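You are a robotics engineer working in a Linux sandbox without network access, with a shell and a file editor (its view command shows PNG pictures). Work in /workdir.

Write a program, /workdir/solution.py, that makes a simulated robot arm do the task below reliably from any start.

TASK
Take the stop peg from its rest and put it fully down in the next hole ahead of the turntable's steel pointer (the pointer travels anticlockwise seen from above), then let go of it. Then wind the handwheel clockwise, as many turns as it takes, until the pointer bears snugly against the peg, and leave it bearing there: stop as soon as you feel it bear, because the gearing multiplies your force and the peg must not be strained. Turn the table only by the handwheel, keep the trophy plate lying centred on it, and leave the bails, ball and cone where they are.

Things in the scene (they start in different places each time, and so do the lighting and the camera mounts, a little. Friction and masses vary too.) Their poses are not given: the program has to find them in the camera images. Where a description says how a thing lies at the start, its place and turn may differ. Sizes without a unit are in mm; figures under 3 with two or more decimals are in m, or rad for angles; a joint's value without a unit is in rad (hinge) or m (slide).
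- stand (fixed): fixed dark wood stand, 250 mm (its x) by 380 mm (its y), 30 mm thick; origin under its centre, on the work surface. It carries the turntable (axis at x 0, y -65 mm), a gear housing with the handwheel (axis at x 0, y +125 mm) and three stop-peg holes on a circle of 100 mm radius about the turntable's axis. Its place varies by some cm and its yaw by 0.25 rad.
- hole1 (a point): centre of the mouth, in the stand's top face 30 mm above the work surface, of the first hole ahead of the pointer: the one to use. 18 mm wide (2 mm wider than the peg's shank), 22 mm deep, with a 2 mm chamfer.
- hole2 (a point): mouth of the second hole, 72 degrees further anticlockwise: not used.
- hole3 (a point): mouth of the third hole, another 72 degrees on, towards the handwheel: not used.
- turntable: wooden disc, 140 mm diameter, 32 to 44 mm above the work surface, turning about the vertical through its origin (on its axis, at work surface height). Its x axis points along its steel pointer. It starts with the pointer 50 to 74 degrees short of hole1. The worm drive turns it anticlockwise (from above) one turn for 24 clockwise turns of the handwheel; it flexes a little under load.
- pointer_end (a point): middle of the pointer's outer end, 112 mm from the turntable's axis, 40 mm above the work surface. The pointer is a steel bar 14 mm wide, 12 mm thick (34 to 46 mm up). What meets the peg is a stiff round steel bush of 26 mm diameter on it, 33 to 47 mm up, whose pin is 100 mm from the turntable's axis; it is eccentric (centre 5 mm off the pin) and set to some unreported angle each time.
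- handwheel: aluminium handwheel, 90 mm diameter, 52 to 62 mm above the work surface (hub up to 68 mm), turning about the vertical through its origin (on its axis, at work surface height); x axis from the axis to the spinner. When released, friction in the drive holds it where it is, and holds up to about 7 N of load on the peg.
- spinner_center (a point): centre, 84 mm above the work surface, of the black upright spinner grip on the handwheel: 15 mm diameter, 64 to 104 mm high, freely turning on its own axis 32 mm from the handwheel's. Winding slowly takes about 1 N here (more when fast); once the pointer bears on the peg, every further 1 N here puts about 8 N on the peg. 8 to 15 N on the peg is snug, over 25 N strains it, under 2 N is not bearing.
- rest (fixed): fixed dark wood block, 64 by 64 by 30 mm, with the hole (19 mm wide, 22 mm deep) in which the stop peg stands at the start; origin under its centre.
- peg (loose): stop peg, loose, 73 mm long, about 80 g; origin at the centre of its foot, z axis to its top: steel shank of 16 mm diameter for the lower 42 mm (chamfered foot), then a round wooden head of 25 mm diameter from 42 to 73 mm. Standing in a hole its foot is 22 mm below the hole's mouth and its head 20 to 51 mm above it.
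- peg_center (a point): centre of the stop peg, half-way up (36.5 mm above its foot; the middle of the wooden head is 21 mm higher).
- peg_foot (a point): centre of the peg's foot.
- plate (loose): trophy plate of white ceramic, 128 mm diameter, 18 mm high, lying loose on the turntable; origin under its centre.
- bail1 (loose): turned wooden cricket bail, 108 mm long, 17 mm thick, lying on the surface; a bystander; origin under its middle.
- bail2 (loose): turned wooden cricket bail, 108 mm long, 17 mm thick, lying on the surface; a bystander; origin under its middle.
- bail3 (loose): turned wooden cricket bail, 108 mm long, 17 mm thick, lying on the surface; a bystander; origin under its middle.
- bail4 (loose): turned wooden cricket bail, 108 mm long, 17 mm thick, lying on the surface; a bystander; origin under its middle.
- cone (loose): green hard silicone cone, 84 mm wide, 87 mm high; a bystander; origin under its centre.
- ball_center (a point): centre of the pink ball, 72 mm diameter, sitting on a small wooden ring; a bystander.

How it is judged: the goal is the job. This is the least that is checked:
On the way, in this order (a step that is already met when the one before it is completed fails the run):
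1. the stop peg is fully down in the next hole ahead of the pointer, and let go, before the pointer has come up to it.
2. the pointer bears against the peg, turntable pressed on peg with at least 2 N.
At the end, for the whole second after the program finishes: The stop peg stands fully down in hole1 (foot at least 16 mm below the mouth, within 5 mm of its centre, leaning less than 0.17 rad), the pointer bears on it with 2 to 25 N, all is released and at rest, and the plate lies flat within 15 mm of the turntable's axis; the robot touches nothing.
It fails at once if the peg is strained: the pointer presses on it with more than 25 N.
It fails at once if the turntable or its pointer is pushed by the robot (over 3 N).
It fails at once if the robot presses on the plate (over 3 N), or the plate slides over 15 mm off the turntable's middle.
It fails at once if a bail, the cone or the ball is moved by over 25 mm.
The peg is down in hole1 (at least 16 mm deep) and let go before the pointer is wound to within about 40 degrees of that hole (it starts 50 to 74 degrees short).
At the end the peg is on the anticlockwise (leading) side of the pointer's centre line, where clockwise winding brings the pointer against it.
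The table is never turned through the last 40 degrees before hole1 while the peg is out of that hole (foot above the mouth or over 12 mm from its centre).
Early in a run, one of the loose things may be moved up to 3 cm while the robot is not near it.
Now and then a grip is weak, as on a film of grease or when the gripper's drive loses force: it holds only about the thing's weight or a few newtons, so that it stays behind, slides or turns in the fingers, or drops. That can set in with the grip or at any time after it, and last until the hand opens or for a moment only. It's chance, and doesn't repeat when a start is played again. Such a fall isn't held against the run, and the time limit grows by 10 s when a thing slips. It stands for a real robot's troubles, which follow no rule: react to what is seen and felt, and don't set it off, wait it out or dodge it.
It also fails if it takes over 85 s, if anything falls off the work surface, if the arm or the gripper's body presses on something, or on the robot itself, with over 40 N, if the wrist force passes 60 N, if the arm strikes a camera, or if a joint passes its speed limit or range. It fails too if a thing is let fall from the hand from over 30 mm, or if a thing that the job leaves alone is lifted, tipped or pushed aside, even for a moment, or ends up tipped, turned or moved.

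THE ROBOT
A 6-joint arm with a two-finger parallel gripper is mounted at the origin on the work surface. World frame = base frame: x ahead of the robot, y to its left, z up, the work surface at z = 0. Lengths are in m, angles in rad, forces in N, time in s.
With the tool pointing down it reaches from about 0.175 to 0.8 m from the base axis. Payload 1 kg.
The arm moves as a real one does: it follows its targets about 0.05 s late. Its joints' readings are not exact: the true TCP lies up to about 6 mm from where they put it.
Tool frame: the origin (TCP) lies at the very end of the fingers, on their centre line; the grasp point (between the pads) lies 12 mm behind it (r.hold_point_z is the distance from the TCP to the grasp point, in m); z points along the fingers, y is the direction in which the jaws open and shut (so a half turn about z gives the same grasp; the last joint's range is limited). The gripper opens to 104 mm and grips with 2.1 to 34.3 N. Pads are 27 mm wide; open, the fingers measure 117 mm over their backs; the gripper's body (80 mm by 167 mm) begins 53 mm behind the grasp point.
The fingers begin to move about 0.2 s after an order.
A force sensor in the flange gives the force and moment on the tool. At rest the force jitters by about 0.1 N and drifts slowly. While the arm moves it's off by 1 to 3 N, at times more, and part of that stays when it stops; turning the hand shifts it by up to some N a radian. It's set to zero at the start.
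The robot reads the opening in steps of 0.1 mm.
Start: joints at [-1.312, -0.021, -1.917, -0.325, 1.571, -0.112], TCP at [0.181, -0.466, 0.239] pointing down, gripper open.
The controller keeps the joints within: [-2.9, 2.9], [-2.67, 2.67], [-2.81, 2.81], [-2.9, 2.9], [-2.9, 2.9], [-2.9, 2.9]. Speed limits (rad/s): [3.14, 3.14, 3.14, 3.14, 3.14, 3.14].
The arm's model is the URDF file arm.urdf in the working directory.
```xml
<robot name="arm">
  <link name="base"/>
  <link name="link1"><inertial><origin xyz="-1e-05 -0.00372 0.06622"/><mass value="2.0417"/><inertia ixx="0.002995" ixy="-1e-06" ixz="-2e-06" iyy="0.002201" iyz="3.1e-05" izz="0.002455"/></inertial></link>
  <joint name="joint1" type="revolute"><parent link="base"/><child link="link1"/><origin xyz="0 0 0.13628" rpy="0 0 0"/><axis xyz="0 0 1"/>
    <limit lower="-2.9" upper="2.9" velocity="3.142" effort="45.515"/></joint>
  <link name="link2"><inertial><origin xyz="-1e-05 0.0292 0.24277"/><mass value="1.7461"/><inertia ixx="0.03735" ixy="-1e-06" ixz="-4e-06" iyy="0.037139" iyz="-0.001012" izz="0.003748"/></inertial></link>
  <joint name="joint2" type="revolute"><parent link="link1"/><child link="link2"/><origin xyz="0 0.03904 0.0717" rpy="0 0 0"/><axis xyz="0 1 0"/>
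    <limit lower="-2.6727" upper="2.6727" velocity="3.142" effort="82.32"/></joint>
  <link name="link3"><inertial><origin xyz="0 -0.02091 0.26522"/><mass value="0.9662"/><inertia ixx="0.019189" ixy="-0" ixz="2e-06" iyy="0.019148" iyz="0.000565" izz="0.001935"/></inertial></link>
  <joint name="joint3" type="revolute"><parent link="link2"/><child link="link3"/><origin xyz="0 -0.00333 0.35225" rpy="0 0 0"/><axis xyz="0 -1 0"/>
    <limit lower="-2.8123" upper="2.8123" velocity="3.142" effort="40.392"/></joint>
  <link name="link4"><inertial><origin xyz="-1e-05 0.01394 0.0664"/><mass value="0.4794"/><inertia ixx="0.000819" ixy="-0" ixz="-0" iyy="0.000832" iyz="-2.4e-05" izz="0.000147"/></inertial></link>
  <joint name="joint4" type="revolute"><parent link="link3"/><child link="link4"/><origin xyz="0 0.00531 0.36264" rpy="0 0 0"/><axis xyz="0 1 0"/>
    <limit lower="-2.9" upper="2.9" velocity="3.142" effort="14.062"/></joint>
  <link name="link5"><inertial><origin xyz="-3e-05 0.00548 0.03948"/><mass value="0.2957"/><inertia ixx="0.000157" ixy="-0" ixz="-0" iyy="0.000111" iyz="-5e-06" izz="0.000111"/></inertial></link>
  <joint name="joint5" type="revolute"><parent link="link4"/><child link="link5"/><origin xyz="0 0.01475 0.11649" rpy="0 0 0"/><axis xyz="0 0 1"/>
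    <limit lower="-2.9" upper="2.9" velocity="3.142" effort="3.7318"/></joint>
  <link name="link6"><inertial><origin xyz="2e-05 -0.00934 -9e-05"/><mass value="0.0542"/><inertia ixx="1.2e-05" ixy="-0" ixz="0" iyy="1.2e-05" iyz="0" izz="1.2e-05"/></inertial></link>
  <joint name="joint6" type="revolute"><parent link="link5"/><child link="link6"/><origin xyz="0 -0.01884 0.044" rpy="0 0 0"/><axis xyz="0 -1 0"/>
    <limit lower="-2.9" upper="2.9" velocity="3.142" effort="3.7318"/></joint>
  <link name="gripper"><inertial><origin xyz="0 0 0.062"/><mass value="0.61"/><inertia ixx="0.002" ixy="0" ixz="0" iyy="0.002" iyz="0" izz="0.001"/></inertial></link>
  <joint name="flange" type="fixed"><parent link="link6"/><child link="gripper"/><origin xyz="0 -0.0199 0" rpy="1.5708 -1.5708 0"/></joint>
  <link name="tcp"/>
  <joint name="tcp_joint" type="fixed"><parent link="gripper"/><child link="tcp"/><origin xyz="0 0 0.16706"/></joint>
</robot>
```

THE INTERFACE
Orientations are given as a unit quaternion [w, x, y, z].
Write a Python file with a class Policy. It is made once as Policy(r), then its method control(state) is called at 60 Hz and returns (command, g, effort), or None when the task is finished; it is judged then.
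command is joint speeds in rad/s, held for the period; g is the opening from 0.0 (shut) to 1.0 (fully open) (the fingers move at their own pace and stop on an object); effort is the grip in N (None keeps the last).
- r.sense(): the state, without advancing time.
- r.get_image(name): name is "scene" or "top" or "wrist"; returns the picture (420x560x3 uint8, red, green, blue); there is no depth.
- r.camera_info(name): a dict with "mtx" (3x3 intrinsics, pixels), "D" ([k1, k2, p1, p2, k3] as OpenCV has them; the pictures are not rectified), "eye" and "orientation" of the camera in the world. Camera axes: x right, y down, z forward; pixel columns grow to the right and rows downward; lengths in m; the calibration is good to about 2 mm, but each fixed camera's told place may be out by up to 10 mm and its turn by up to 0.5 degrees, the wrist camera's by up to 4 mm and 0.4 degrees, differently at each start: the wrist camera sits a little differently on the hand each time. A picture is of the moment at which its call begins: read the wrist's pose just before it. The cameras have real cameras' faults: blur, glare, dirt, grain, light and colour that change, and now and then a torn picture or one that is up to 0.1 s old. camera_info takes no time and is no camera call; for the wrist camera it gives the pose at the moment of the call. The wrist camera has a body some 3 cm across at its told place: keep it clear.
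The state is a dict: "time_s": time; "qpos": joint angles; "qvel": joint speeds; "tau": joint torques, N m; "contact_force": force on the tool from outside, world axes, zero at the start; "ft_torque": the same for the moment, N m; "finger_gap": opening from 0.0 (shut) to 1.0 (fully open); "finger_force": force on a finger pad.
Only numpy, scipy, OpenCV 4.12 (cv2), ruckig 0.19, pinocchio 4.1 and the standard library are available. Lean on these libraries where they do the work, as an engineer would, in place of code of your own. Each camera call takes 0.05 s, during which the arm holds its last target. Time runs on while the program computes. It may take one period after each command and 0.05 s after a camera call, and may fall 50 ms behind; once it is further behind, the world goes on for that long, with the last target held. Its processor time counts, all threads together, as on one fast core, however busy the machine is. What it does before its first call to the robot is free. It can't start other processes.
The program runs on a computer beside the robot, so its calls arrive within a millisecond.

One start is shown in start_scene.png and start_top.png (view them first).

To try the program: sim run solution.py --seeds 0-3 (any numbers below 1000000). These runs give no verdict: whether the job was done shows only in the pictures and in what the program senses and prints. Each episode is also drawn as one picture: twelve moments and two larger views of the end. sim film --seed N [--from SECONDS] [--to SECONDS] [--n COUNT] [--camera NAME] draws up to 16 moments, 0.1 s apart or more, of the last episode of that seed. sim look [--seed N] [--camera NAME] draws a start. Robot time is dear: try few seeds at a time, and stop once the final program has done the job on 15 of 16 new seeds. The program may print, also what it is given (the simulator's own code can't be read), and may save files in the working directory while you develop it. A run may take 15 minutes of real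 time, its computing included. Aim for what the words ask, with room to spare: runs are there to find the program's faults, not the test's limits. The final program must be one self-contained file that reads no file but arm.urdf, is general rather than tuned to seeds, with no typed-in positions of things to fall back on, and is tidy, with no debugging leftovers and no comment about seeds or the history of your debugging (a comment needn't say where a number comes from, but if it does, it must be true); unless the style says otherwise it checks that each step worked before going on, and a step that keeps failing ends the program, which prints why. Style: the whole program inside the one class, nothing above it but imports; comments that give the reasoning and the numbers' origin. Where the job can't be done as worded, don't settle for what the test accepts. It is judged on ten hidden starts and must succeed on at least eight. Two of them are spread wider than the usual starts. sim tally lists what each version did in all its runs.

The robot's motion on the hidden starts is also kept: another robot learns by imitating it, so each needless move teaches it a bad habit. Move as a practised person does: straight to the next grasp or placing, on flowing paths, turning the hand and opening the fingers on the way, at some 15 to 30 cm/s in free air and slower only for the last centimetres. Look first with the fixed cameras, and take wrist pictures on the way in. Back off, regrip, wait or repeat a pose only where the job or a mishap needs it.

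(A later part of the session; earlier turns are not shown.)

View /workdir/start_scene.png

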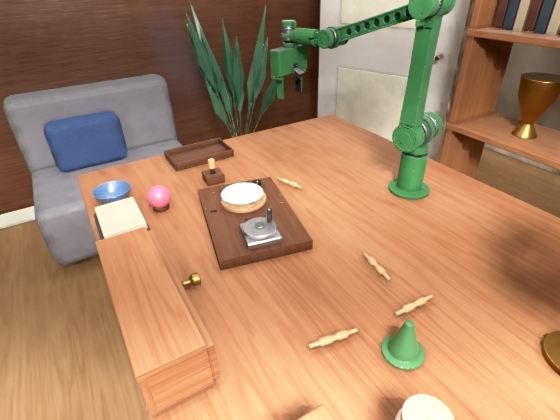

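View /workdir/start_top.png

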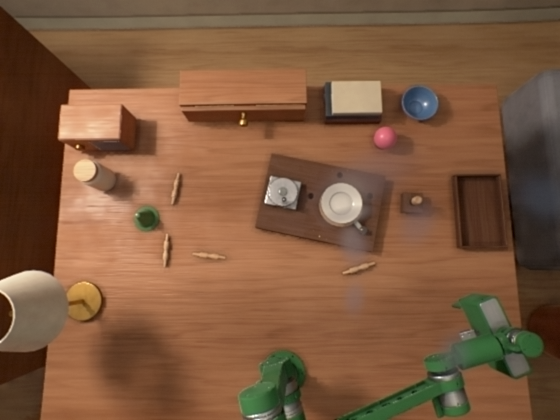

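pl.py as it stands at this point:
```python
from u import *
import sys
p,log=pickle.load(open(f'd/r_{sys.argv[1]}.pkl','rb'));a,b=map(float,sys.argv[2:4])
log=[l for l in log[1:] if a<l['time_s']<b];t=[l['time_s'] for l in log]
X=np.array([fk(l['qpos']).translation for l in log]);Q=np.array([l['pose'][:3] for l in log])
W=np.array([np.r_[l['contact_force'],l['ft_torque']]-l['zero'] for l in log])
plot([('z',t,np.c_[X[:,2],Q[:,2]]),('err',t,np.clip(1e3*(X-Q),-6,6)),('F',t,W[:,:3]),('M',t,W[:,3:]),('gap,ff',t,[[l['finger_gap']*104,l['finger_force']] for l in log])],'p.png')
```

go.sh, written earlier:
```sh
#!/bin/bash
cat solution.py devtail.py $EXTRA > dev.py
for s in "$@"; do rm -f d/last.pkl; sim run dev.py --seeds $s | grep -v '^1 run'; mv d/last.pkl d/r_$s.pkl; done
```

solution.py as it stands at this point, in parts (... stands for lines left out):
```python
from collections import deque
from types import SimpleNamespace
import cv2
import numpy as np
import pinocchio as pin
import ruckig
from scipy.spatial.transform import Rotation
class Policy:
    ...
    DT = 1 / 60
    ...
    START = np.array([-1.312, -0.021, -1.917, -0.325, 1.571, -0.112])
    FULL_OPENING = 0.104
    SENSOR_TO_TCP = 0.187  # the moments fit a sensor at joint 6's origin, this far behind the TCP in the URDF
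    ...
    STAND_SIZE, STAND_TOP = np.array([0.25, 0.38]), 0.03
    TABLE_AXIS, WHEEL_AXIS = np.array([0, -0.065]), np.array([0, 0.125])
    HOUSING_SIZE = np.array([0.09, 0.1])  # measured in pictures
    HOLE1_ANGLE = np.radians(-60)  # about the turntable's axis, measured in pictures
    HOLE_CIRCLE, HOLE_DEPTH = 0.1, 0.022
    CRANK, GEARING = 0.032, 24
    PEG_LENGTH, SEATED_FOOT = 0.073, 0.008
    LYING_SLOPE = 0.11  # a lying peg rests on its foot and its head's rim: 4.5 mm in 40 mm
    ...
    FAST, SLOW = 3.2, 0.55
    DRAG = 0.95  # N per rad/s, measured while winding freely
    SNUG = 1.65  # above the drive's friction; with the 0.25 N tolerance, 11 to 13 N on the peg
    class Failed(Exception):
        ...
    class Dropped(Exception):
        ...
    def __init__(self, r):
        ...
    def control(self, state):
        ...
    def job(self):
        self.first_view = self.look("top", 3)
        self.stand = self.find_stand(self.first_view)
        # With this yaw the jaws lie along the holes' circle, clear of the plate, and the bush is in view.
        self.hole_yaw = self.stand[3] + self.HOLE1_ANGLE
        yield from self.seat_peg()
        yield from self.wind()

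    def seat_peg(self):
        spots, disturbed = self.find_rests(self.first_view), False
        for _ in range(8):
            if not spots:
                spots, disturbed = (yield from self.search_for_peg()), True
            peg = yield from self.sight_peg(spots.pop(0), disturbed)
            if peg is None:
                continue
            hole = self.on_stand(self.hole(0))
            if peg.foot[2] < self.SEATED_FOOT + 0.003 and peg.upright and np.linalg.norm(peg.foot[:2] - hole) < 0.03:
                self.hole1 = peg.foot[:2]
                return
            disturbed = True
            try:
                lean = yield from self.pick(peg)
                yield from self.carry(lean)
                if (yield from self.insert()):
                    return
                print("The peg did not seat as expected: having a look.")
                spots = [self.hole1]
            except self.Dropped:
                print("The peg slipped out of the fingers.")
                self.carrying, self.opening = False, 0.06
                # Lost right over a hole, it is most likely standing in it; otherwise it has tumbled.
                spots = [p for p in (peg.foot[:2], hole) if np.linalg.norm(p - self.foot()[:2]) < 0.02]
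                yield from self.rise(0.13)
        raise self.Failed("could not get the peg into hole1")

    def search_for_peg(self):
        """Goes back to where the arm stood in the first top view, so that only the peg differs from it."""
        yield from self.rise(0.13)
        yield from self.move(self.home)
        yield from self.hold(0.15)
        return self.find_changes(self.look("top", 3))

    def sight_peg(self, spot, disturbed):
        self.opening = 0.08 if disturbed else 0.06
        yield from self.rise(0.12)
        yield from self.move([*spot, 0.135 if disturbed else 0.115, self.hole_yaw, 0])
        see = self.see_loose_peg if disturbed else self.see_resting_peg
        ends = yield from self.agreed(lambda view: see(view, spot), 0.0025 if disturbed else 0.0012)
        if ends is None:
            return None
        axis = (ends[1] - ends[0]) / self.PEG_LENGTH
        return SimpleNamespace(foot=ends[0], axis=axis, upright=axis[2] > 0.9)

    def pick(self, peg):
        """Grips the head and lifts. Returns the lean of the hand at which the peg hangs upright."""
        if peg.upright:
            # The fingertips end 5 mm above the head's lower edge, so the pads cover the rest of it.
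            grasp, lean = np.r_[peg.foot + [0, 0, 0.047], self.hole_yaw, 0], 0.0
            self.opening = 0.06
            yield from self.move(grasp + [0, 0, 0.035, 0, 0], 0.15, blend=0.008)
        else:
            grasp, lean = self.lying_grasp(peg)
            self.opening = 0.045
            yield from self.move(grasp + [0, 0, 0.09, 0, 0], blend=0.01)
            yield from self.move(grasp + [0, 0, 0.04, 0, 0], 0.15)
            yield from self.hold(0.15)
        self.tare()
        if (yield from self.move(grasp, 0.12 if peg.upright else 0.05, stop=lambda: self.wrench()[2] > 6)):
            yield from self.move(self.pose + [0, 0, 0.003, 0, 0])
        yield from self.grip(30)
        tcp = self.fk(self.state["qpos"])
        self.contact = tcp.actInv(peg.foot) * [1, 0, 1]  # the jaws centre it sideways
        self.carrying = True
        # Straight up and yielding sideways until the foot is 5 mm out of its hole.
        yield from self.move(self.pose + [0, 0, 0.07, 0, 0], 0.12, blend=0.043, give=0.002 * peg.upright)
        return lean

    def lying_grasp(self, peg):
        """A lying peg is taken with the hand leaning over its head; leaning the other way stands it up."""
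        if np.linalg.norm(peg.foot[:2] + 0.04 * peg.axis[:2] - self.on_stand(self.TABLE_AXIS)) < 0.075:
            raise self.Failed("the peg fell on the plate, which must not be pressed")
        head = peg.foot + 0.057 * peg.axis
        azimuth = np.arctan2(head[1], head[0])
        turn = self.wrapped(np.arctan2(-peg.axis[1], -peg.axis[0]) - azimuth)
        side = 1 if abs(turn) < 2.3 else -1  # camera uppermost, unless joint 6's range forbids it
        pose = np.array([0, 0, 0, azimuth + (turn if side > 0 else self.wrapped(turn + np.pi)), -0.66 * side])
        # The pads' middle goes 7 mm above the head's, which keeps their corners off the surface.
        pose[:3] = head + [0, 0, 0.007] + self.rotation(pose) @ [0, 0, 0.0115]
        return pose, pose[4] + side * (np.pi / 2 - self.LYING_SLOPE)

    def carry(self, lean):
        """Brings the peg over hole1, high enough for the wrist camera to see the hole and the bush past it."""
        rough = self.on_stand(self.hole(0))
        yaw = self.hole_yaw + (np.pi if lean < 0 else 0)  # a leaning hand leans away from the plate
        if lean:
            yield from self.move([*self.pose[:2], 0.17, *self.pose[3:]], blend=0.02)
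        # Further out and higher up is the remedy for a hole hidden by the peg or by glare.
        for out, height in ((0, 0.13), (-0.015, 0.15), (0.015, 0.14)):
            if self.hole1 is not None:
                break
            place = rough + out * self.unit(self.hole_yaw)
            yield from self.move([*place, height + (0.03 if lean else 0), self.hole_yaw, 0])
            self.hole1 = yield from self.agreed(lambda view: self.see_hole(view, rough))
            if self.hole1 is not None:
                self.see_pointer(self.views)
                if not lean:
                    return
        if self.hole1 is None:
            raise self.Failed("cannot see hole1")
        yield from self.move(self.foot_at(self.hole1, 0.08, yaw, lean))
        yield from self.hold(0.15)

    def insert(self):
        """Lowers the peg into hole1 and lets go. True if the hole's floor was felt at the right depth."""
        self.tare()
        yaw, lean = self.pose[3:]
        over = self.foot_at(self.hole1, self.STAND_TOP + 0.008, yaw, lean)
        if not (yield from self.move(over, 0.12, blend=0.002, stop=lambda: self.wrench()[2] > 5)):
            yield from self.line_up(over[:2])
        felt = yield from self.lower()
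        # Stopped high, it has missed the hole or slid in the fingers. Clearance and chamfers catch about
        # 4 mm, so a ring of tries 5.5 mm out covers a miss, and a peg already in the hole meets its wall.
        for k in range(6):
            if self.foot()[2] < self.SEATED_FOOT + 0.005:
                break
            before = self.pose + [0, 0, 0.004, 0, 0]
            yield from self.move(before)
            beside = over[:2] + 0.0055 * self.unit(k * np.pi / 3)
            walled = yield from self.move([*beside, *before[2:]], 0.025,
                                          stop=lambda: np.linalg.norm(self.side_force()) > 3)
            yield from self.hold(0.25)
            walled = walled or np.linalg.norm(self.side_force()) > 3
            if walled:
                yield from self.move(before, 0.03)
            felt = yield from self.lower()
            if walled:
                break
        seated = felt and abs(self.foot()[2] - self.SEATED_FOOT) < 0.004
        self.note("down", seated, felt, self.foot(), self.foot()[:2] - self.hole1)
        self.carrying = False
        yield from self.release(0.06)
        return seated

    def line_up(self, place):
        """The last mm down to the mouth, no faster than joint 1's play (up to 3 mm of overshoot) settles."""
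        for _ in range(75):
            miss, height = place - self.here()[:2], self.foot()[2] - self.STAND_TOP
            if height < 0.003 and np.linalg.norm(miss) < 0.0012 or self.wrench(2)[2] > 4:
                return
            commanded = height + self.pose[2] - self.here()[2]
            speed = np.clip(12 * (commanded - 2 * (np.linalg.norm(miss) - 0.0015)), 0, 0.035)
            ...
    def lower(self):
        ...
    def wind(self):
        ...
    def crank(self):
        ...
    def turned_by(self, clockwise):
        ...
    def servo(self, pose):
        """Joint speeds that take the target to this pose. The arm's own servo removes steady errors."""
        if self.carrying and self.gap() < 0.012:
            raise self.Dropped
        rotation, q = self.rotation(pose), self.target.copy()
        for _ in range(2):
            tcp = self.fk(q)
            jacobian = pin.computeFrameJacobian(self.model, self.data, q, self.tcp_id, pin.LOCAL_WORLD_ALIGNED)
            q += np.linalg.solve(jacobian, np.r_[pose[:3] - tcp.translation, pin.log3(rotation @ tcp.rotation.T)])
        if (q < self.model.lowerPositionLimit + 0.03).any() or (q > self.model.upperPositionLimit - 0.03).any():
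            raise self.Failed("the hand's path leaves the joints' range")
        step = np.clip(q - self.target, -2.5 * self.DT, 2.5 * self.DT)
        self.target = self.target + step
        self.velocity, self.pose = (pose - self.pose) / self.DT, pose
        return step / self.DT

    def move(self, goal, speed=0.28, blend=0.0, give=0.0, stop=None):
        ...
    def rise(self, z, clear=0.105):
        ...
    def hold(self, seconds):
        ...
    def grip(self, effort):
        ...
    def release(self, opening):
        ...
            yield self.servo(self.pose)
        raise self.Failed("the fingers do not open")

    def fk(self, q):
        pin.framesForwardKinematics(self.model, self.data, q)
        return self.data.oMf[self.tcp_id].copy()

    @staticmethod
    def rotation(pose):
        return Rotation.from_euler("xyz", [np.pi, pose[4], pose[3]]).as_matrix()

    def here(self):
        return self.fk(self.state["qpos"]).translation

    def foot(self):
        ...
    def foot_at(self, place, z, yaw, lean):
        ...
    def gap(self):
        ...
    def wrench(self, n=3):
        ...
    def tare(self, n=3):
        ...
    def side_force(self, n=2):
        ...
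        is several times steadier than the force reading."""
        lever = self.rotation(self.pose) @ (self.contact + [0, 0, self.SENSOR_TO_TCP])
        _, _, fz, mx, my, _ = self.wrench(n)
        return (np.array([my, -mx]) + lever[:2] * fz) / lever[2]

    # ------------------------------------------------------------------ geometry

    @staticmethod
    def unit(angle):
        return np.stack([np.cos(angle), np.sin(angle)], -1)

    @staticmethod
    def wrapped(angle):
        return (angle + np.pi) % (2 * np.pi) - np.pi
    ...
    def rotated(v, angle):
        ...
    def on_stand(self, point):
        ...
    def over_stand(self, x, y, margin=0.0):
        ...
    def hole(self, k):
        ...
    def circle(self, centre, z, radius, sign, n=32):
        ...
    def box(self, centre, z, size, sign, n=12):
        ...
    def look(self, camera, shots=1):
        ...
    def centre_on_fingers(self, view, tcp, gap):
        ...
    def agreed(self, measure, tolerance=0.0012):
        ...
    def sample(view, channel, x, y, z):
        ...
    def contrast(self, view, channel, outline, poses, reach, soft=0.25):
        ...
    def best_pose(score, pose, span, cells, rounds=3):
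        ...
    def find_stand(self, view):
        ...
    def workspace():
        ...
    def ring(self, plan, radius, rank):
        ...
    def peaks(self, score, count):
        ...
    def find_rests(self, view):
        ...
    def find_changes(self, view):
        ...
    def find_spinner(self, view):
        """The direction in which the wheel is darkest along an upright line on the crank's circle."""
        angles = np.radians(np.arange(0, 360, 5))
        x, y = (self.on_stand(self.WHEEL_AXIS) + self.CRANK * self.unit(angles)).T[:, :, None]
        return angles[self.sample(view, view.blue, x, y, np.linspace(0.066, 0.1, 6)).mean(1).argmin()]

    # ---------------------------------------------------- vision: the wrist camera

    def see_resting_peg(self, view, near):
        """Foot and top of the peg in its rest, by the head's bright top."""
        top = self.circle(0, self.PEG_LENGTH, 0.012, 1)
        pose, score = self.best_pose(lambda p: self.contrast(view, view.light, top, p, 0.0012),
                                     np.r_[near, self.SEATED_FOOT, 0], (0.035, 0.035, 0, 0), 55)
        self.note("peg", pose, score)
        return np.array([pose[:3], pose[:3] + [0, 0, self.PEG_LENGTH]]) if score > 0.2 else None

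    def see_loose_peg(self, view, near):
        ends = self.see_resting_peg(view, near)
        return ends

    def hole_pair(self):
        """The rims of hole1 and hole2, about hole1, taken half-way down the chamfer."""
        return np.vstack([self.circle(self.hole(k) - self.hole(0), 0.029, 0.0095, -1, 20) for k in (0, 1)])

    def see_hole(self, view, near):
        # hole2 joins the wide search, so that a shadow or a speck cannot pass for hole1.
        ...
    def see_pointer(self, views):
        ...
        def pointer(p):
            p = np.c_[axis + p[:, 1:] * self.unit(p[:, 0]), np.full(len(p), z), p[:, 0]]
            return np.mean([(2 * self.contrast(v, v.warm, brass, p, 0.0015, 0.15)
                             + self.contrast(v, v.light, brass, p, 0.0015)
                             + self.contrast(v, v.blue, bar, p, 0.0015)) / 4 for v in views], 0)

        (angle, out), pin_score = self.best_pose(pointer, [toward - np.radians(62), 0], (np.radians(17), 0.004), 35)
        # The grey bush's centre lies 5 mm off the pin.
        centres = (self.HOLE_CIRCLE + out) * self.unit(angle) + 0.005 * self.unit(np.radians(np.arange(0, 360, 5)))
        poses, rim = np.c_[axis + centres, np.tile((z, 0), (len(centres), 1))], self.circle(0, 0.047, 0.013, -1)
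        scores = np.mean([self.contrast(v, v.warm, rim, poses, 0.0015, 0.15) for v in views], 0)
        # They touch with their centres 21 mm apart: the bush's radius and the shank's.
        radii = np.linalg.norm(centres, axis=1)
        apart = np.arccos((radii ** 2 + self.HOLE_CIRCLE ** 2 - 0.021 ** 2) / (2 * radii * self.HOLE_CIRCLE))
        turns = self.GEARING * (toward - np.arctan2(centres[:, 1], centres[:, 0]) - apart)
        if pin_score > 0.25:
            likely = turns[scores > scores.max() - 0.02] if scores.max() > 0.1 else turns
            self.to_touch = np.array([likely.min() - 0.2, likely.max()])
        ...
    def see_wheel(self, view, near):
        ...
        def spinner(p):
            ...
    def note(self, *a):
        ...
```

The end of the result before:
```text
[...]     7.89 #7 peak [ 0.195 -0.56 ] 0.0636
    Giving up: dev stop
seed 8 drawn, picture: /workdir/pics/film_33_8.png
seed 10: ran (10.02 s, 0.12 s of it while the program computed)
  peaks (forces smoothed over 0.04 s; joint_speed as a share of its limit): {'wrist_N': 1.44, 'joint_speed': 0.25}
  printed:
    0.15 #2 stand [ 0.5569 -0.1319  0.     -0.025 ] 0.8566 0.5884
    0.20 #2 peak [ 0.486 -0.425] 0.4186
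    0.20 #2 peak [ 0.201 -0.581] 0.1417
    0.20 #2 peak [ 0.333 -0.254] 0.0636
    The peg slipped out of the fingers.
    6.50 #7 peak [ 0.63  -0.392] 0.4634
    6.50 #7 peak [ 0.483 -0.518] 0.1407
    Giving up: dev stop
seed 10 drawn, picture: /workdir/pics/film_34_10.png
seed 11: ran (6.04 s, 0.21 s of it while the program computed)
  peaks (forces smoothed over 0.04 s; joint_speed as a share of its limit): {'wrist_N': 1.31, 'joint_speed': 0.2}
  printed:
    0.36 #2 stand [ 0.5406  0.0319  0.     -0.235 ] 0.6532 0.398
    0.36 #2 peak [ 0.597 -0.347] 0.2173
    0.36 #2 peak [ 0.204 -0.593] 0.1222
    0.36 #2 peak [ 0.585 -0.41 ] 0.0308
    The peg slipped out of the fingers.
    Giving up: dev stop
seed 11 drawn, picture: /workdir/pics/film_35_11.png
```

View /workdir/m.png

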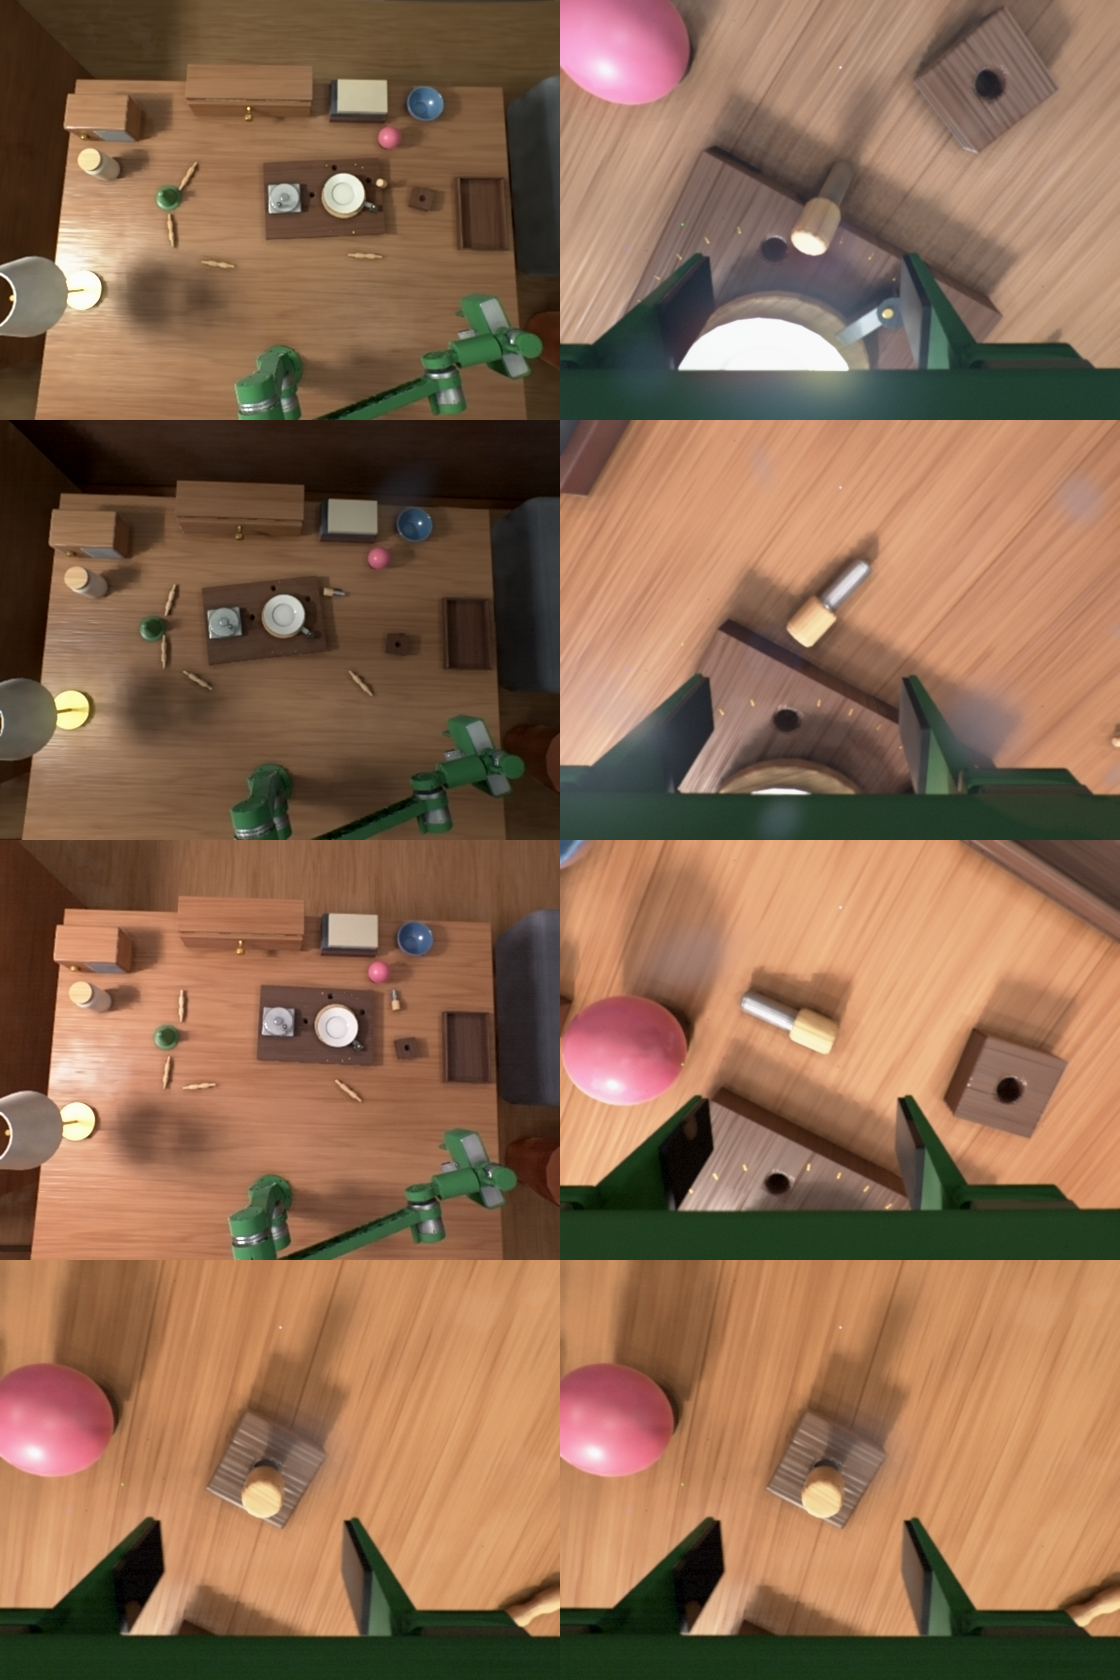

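```bash
cd /workdir; python pl.py 11 1.5 6; python - <<'E'
s=open('solution.py').read()
def rep(a,b):
    global s
    assert s.count(a)==1,a
    s=s.replace(a,b)
def block(a,b,new):
    global s
    i=s.index(a);j=s.index(b,i);s=s[:i]+new+s[j:]
block("    def seat_peg(","    def insert(",'''    def seat_peg(self):
        peg = yield from self.sight_rest()
        for _ in range(5):
            try:
                if self.hole1 is None and not peg.upright:
                    yield from self.sight_hole()  # now, because a peg held aslant would hide the hole
                lean = yield from self.pick(peg)
                yield from self.carry(lean)
                if (yield from self.insert()):
                    return
                print("The peg did not seat as expected: having a look.")
                likely = self.hole1
            except self.Dropped:
                print("The peg slipped out of the fingers.")
                self.carrying = False
                # Lost right over a hole, it probably stands in it; otherwise it has tumbled.
                holes = [peg.foot[:2]] * peg.upright + [self.hole1] * (self.hole1 is not None)
                likely = next((p for p in holes if np.linalg.norm(p - self.foot()[:2]) < 0.012), None)
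            peg = yield from self.find_peg_again(likely)
            hole = self.on_stand(self.hole(0))
            if peg.upright and peg.foot[2] < 0.014 and np.linalg.norm(peg.foot[:2] - hole) < 0.03:
                return
        raise self.Failed("could not get the peg into hole1")

    def sight_rest(self):
        for spot in self.find_rests(self.first_view):
            peg = yield from self.sight_standing_peg(spot)
            if peg:
                # About half of the top camera's error here is also its error at the stand.
                self.stand[:2] += (peg.foot[:2] - spot) / 2
                return peg
        raise self.Failed("cannot find the peg in its rest")

    def sight_standing_peg(self, spot):
        self.opening = 0.06
        yield from self.rise(0.115)
        yield from self.move([*spot, 0.115, self.hole_yaw, 0])
        place = yield from self.agreed(lambda view: self.see_standing_peg(view, spot))
        return None if place is None else self.peg(np.r_[place, self.SEATED_FOOT], [0, 0, 1])

    def find_peg_again(self, likely):
        if likely is not None:
            # Standing on a hole's rim, not in it, the peg would seem to be 10 mm away.
            peg = yield from self.sight_standing_peg(likely)
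            if peg and np.linalg.norm(peg.foot[:2] - likely) < 0.004:
                return peg
        for _ in range(2):
            # From where the arm stood in the first top view, the peg is all that has changed.
            self.opening = 0.09
            yield from self.rise(0.13)
            yield from self.move(self.home)
            yield from self.hold(0.15)
            for spot in self.find_changes(self.look("top", 3)):
                views = []
                for sideways in (-0.025, 0.025):  # two views, to tell how steeply it lies
                    yield from self.move([*(spot + self.rotated((-0.015, sideways), self.hole_yaw)), 0.16,
                                          self.hole_yaw, 0])
                    yield from self.hold(0.15)
                    views.append(self.look("wrist", 3))
                peg = self.see_fallen_peg(views, spot)
                if peg:
                    return peg
        raise self.Failed("cannot find the fallen peg")

    @staticmethod
    def peg(foot, axis):
        return SimpleNamespace(foot=foot, axis=np.array(axis), upright=bool(axis[2] > 0.99))

    def pick(self, peg):
        """Grips the head and lifts. Returns the lean of the hand at which the peg hangs upright."""
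        if peg.upright:
            # The fingertips end 5 mm above the head's lower edge, so the pads cover the rest of it.
            grasp, lean = np.r_[peg.foot + [0, 0, 0.047], self.hole_yaw, 0], 0.0
            self.opening = 0.06
            yield from self.move(grasp + [0, 0, 0.035, 0, 0], 0.28 if self.pose[2] > 0.14 else 0.15, blend=0.008)
        else:
            grasp, lean = self.slanted_grasp(peg)
            self.opening = 0.04
            yield from self.move([*grasp[:2], 0.125, *grasp[3:]], blend=0.01)
            yield from self.move(grasp + [0, 0, 0.035, 0, 0], 0.15)
            yield from self.hold(0.15)
        self.tare()
        if (yield from self.move(grasp, 0.12 if peg.upright else 0.05, stop=lambda: self.wrench()[2] > 6)):
            yield from self.move(self.pose + [0, 0, 0.002, 0, 0])
        yield from self.grip(30)
        self.contact = self.fk(self.state["qpos"]).actInv(peg.foot) * [1, 0, 1]  # the jaws centre it sideways
        self.carrying = True
        # Straight up and yielding sideways until the foot is 5 mm out of its hole.
        yield from self.move(self.pose + [0, 0, 0.07, 0, 0], 0.12, blend=0.043, give=0.002 * peg.upright)
        return lean

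    def slanted_grasp(self, peg):
        """A fallen peg is taken with the hand leaning over its head; leaning the other way stands it up."""
        if np.linalg.norm((peg.foot + 0.057 * peg.axis)[:2] - self.on_stand(self.TABLE_AXIS)) < 0.07:
            raise self.Failed("the peg fell on the plate, which must not be pressed")
        tilt, azimuth = np.arccos(peg.axis[2]), np.arctan2(peg.foot[1], peg.foot[0])
        # The fingers' edges in the tool frame, when open to 40 mm.
        edges = np.stack(np.meshgrid([-0.014, 0.014], [-0.027, 0.027], np.linspace(-0.04, 0, 9)), -1).reshape(-1, 3)
        options = []
        for share in (0.45, 0.33, 0.22):  # of the tilt, taken up by leaning now; the rest is needed at the hole
            for along in (0.057, 0.049):
                for side in (1, -1):  # camera uppermost or lowermost
                    heading = np.arctan2(-side * peg.axis[1], -side * peg.axis[0])
                    pose = np.array([0, 0, 0, azimuth + self.wrapped(heading - azimuth), -side * share * tilt])
                    # On a lying peg the pads' middle goes 7 mm high, which keeps their corners off the surface.
                    pose[:3] = (peg.foot + along * peg.axis + [0, 0, 0.007 * np.sin(tilt) ** 2]
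                                + self.rotation(pose) @ [0, 0, 0.0115])
                    x, y, z = (pose[:3] + edges @ self.rotation(pose).T).T
                    blocked = np.sum(self.over_stand(x, y, 0.005) & (z < self.STAND_TOP))
                    if self.reachable(pose):
                        options.append((blocked, pose, pose[4] + side * tilt))
        if not options:
            raise self.Failed("the fallen peg is out of reach")
        return min(options, key=lambda option: option[0])[1:]

    def sight_hole(self):
        """Looks from high enough to see hole1 and the bush past a held peg; if hidden, from elsewhere."""
        rough = self.on_stand(self.hole(0))
        for out, height in ((0, 0.13), (-0.015, 0.15), (0.015, 0.14)):
            yield from self.move([*(rough + out * self.unit(self.hole_yaw)), height, self.hole_yaw, 0])
            self.hole1 = yield from self.agreed(lambda view: self.see_hole(view, rough))
            if self.hole1 is not None:
                self.see_pointer(self.views)
                return
        raise self.Failed("cannot see hole1")

    def carry(self, lean):
        if self.hole1 is None:
            yield from self.sight_hole()
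            return
        yaw = self.hole_yaw
        if lean:
            # Leaning this way, the hand clears the plate and the pointer, and the arm still reaches.
            yaw += np.pi * (lean < 0) - 0.8
            yield from self.move([*self.pose[:2], 0.15, *self.pose[3:]], blend=0.02)
        yield from self.move(self.foot_at(self.hole1, 0.085, yaw, lean))
        yield from self.hold(0.1)

''')
block("        rotation, q = self.rotation(pose), self.target","        step = np.clip(q -",'''        q = self.ik(pose, self.target)
        if q is None:
            raise self.Failed("the hand's path leaves the arm's reach")
''')
rep('''    @staticmethod
    def rotation(''','''    def ik(self, pose, q):
        """Newton's method from nearby joints q. None if the pose is out of reach or of the joints' range."""
        rotation = self.rotation(pose)
        for _ in range(8):
            tcp = self.fk(q)
            error = np.r_[pose[:3] - tcp.translation, pin.log3(rotation @ tcp.rotation.T)]
            if abs(error).max() < 1e-6:
                return q if (abs(q) < self.model.upperPositionLimit - 0.05).all() else None
            jacobian = pin.computeFrameJacobian(self.model, self.data, q, self.tcp_id, pin.LOCAL_WORLD_ALIGNED)
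            q = q + np.linalg.solve(jacobian, error)
        return None

    def reachable(self, pose):
        q = self.target
        for between in np.linspace(self.pose, pose, 16):
            q = self.ik(between, q)
            if q is None:
                return False
        return q[2] < -0.35  # a nearly straight elbow would have to race

    @staticmethod
    def rotation(''')
block("    def see_resting_peg(","    def hole_pair(",'''    def see_standing_peg(self, view, near):
        """Place of the peg standing in a hole, by the head's bright top."""
        top = self.circle(0, self.PEG_LENGTH, 0.012, 1)
        pose, score = self.best_pose(lambda p: self.contrast(view, view.light, top, p, 0.0012),
                                     np.r_[near, self.SEATED_FOOT, 0], (0.035, 0.035, 0, 0), 55)
        self.note("peg", pose, score)
        return pose[:2] if score > 0.2 else None

    def see_fallen_peg(self, views, near):
        """The peg in any attitude: its head is found as a bright yellow spot, then its silhouette is fitted."""
        yellows = [2 * view.rgb[..., 1] - view.blue for view in views]
        spots = [cv2.GaussianBlur(c, (0, 0), 7) - cv2.GaussianBlur(c, (0, 0), 22) for c in yellows]
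        head, _ = self.best_pose(
            lambda p: np.min([self.sample(v, c, *p.T[:, :, None])[:, 0] for v, c in zip(views, spots)], 0),
            np.r_[near, 0.05], (0.035, 0.035, 0.04), 25)
        # Silhouette points: distance from the head's middle, radius, angle from the side towards the
        # camera, and how far the normal turns along the axis. The first 26 belong to the head.
        arc = np.linspace(0, np.pi, 9)[1:-1]
        rows = [(h, 0.0125, a, 0) for a in (0, np.pi) for h in np.linspace(-0.013, 0.013, 6)]
        rows += [(h, 0.012, -np.sign(h) * a, 0.7 * np.sign(h)) for h in (0.015, -0.015) for a in arc]
        rows += [(h, 0.008, a, 0) for a in (0, np.pi) for h in np.linspace(-0.053, -0.025, 8)]
        rows += [(-0.057, 0.007, a, -0.7) for a in arc]
        height, radius, around, axial = np.array(rows, np.float32).T[:, :, None]

        def axes(p):
            return np.c_[np.cos(p[:, 4:]) * self.unit(p[:, 3]), np.sin(p[:, 4])]

        def fit(p, reach):
            p = p.astype(np.float32)
            axis, total = axes(p)[:, None], 0
            for view, yellow in zip(views, yellows):
                side = np.cross(axis, np.float32(view.eye) - p[:, None, :3])
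                side /= np.linalg.norm(side, axis=2, keepdims=True) + 1e-9
                out = np.cos(around) * side + np.sin(around) * np.cross(side, axis)
                points = p[:, None, :3] + height * axis + radius * out
                normals = reach * (np.sqrt(1 - axial ** 2) * out + axial * axis)
                both = cv2.merge([yellow, view.blue])
                step = np.subtract(*(self.sample(view, both, *np.moveaxis(points + d * normals, -1, 0)) for d in (-1, 1)))
                # The head is always the yellower; the polished shank may be lighter or darker.
                step = np.c_[step[:, :26, 0], abs(step[:, 26:]).max(-1) / 2]
                total = total + (step / (abs(step) + 0.2)).mean(1)
            return total / len(views)

        fits = []
        for slope in (0.11, 0.5, 0.9, 1.3):
            starts = np.array([np.r_[head, heading, slope] for heading in np.radians(np.arange(0, 360, 8))])
            for start in starts[np.argsort(-fit(starts, 0.003))[[0, 5]]]:
                pose, _ = self.best_pose(lambda p: fit(p, 0.0025), start, (0.004, 0.004, 0.009, 0.15, 0.2), 4, 1)
                fits.append((fit(pose[None], 0.0015)[0], pose))
        fits = [self.best_pose(lambda p: fit(p, 0.0012), pose, (0.003, 0.003, 0.008, 0.1, 0.2), 5, 3)
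                for _, pose in sorted(fits, key=lambda f: -f[0])[:2]]
        pose, score = max(fits, key=lambda f: f[1])
        self.note("fallen", head, pose, score)
        if score < 0.25:
            return None
        # At rest it lies flat, stands upright or leans on an edge; the first two are known exactly.
        floor = self.STAND_TOP * (pose[2] > 0.028)
        if pose[4] < 0.25:
            pose[2], pose[4] = floor + 0.0142, self.LYING_SLOPE
        elif abs(pose[4] - np.pi / 2) < 0.2:
            pose[4] = np.pi / 2
        axis = axes(pose[None])[0]
        return self.peg(pose[:3] - 0.0575 * axis, axis)

''')
rep("likely.min() - 0.2, likely.max()","likely.min(), likely.max()")
open('solution.py','w').write(s)
E
sed -i '/def sight_peg/,$d' x3.py
for p in "7 .7" "8 1.2" "10 .45"; do set -- $p; (echo "DROP=$2"; cat x3.py) > x.py; EXTRA=x.py ./go.sh $1 | grep -v ' peg \['; done
```

View /workdir/p.png

```text
seed 7: ran (51.93 s, 1.81 s of it while the program computed)
  peaks (forces smoothed over 0.04 s; joint_speed as a share of its limit): {'wrist_N': 7.8, 'joint_speed': 0.58}
  printed:
    0.15 #2 stand [ 0.5356 -0.1256  0.      0.075 ] 0.8356 0.5562
    0.15 #2 peak [ 0.543 -0.446] 0.3147
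    0.15 #2 peak [ 0.219 -0.59 ] 0.1243
    0.15 #2 peak [0.525 0.391] 0.0969
    The peg slipped out of the fingers.
    6.87 #7 peak [ 0.642 -0.365] 0.614
    6.87 #7 peak [ 0.606 -0.389] 0.2004
    10.78 #13 fallen [ 0.6515 -0.3643  0.0208] [ 0.652  -0.3667  0.0148  0.5835  0.225 ] 0.4921
    11.53 #14 hole [ 0.6001 -0.2674] [0.0015 0.004 ] 0.644
    11.59 #15 hole [ 0.6001 -0.2677] [0.0015 0.0038] 0.6149
    11.59 #15 bush -0.0047 0.005 47.25 -0.0044 0.2175 0.197 14.7058 [14.2419 27.646 ]
    The peg slipped out of the fingers.
    17.88 #18 peak [ 0.642 -0.365] 0.6138
    17.88 #18 peak [ 0.606 -0.389] 0.2031
    21.39 #24 fallen [ 0.6515 -0.3643  0.0217] [ 0.652  -0.3667  0.0147  0.5835  0.225 ] 0.4929
    The peg slipped out of the fingers.
    27.62 #27 peak [ 0.642 -0.365] 0.614
    27.62 #27 peak [ 0.606 -0.389] 0.2023
    31.08 #33 fallen [ 0.6515 -0.3635  0.0183] [ 0.652  -0.3667  0.0153  0.5835  0.225 ] 0.4909
    The peg slipped out of the fingers.
    37.32 #36 peak [ 0.642 -0.365] 0.6129
    37.32 #36 peak [ 0.606 -0.389] 0.2027
    40.80 #42 fallen [ 0.6515 -0.3672  0.0342] [ 0.6521 -0.3666  0.0152  0.5939  0.21  ] 0.4937
    The peg slipped out of the fingers.
    47.02 #45 peak [ 0.642 -0.365] 0.6128
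    47.02 #45 peak [ 0.606 -0.389] 0.2017
    50.55 #51 fallen [ 0.6515 -0.3643  0.0217] [ 0.652  -0.3667  0.0147  0.5835  0.225 ] 0.4907
    Giving up: could not get the peg into hole1
seed 7 drawn, picture: /workdir/pics/film_36_7.png
seed 8: ran (52.44 s, 0.79 s of it while the program computed)
  peaks (forces smoothed over 0.04 s; joint_speed as a share of its limit): {'wrist_N': 12.88, 'joint_speed': 0.56}
  printed:
    0.15 #2 stand [0.5275 0.0319 0.     0.14  ] 0.8309 0.5392
    0.15 #2 peak [ 0.453 -0.404] 0.4274
    0.15 #2 peak [ 0.204 -0.605] 0.1368
    0.15 #2 peak [0.486 0.403] 0.0505
    The peg slipped out of the fingers.
    7.54 #7 peak [ 0.651 -0.182] 0.5751
    7.54 #7 peak [ 0.627 -0.221] 0.1043
    11.53 #13 fallen [ 0.6568 -0.1791  0.0258] [ 0.6566 -0.182   0.0168  0.992   0.235 ] 0.521
    12.25 #14 hole [ 0.5986 -0.1016] [-0.003  0.008] 0.6486
    12.32 #15 hole [ 0.5988 -0.1016] [-0.0028  0.008 ] 0.6592
    12.32 #15 bush -0.002 0.005 71.75 -0.0008 0.1982 0.1457 24.4156 [14.2419 27.646 ]
    20.00 #15 down True True [ 0.5989 -0.1032  0.0082] [ 0.0001 -0.0016]
    22.33 #16 wheel [0.5078 0.1636 0.0008 0.15  ] 0.5396 [0.489 0.138] 0.5178 0.0318
    22.40 #17 wheel [0.5078 0.1636 0.0008 0.1575] 0.5393 [0.489 0.138] 0.5212 0.0318
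    50.17 #17 bears [-11.7188   1.6854] 0.9605 1.4923
    The peg is in hole1 and the pointer bears on it.
seed 8 drawn, picture: /workdir/pics/film_37_8.png
seed 10: ran (56.78 s, 0.68 s of it while the program computed)
  peaks (forces smoothed over 0.04 s; joint_speed as a share of its limit): {'wrist_N': 13.27, 'joint_speed': 0.51}
  printed:
    0.15 #2 stand [ 0.5569 -0.1319  0.     -0.025 ] 0.8566 0.5884
    0.15 #2 peak [ 0.486 -0.425] 0.4186
    0.15 #2 peak [ 0.201 -0.581] 0.1417
    0.15 #2 peak [ 0.333 -0.254] 0.0636
    The peg slipped out of the fingers.
    6.50 #7 peak [ 0.573 -0.35 ] 0.6414
    6.50 #7 peak [ 0.483 -0.518] 0.1428
    10.03 #13 fallen [ 0.5847 -0.35    0.015 ] [ 0.5826 -0.3551  0.013   0.7128  0.2267] 0.5245
    10.64 #14 hole [ 0.6089 -0.2797] [0.0012 0.0085] 0.7579
    10.71 #15 hole [ 0.6089 -0.2797] [0.0012 0.0085] 0.7543
    10.71 #15 bush -0.0093 -0.005 59.25 -0.0008 0.2314 0.1148 20.9636 [14.2419 27.646 ]
    23.04 #15 down True True [ 0.606  -0.2819  0.0095] [-0.0028 -0.0022]
    25.51 #16 wheel [ 0.5608 -0.0026 -0.003  -0.015 ] 0.5745 [ 0.536  -0.0238] 0.5264 0.0326
    25.57 #17 wheel [ 0.5608 -0.0026 -0.003  -0.01  ] 0.568 [ 0.536  -0.0238] 0.5381 0.0326
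    54.52 #17 bears [-12.3889   1.0153] 0.8798 1.4903
    The peg is in hole1 and the pointer bears on it.
seed 10 drawn, picture: /workdir/pics/film_38_10.png
```

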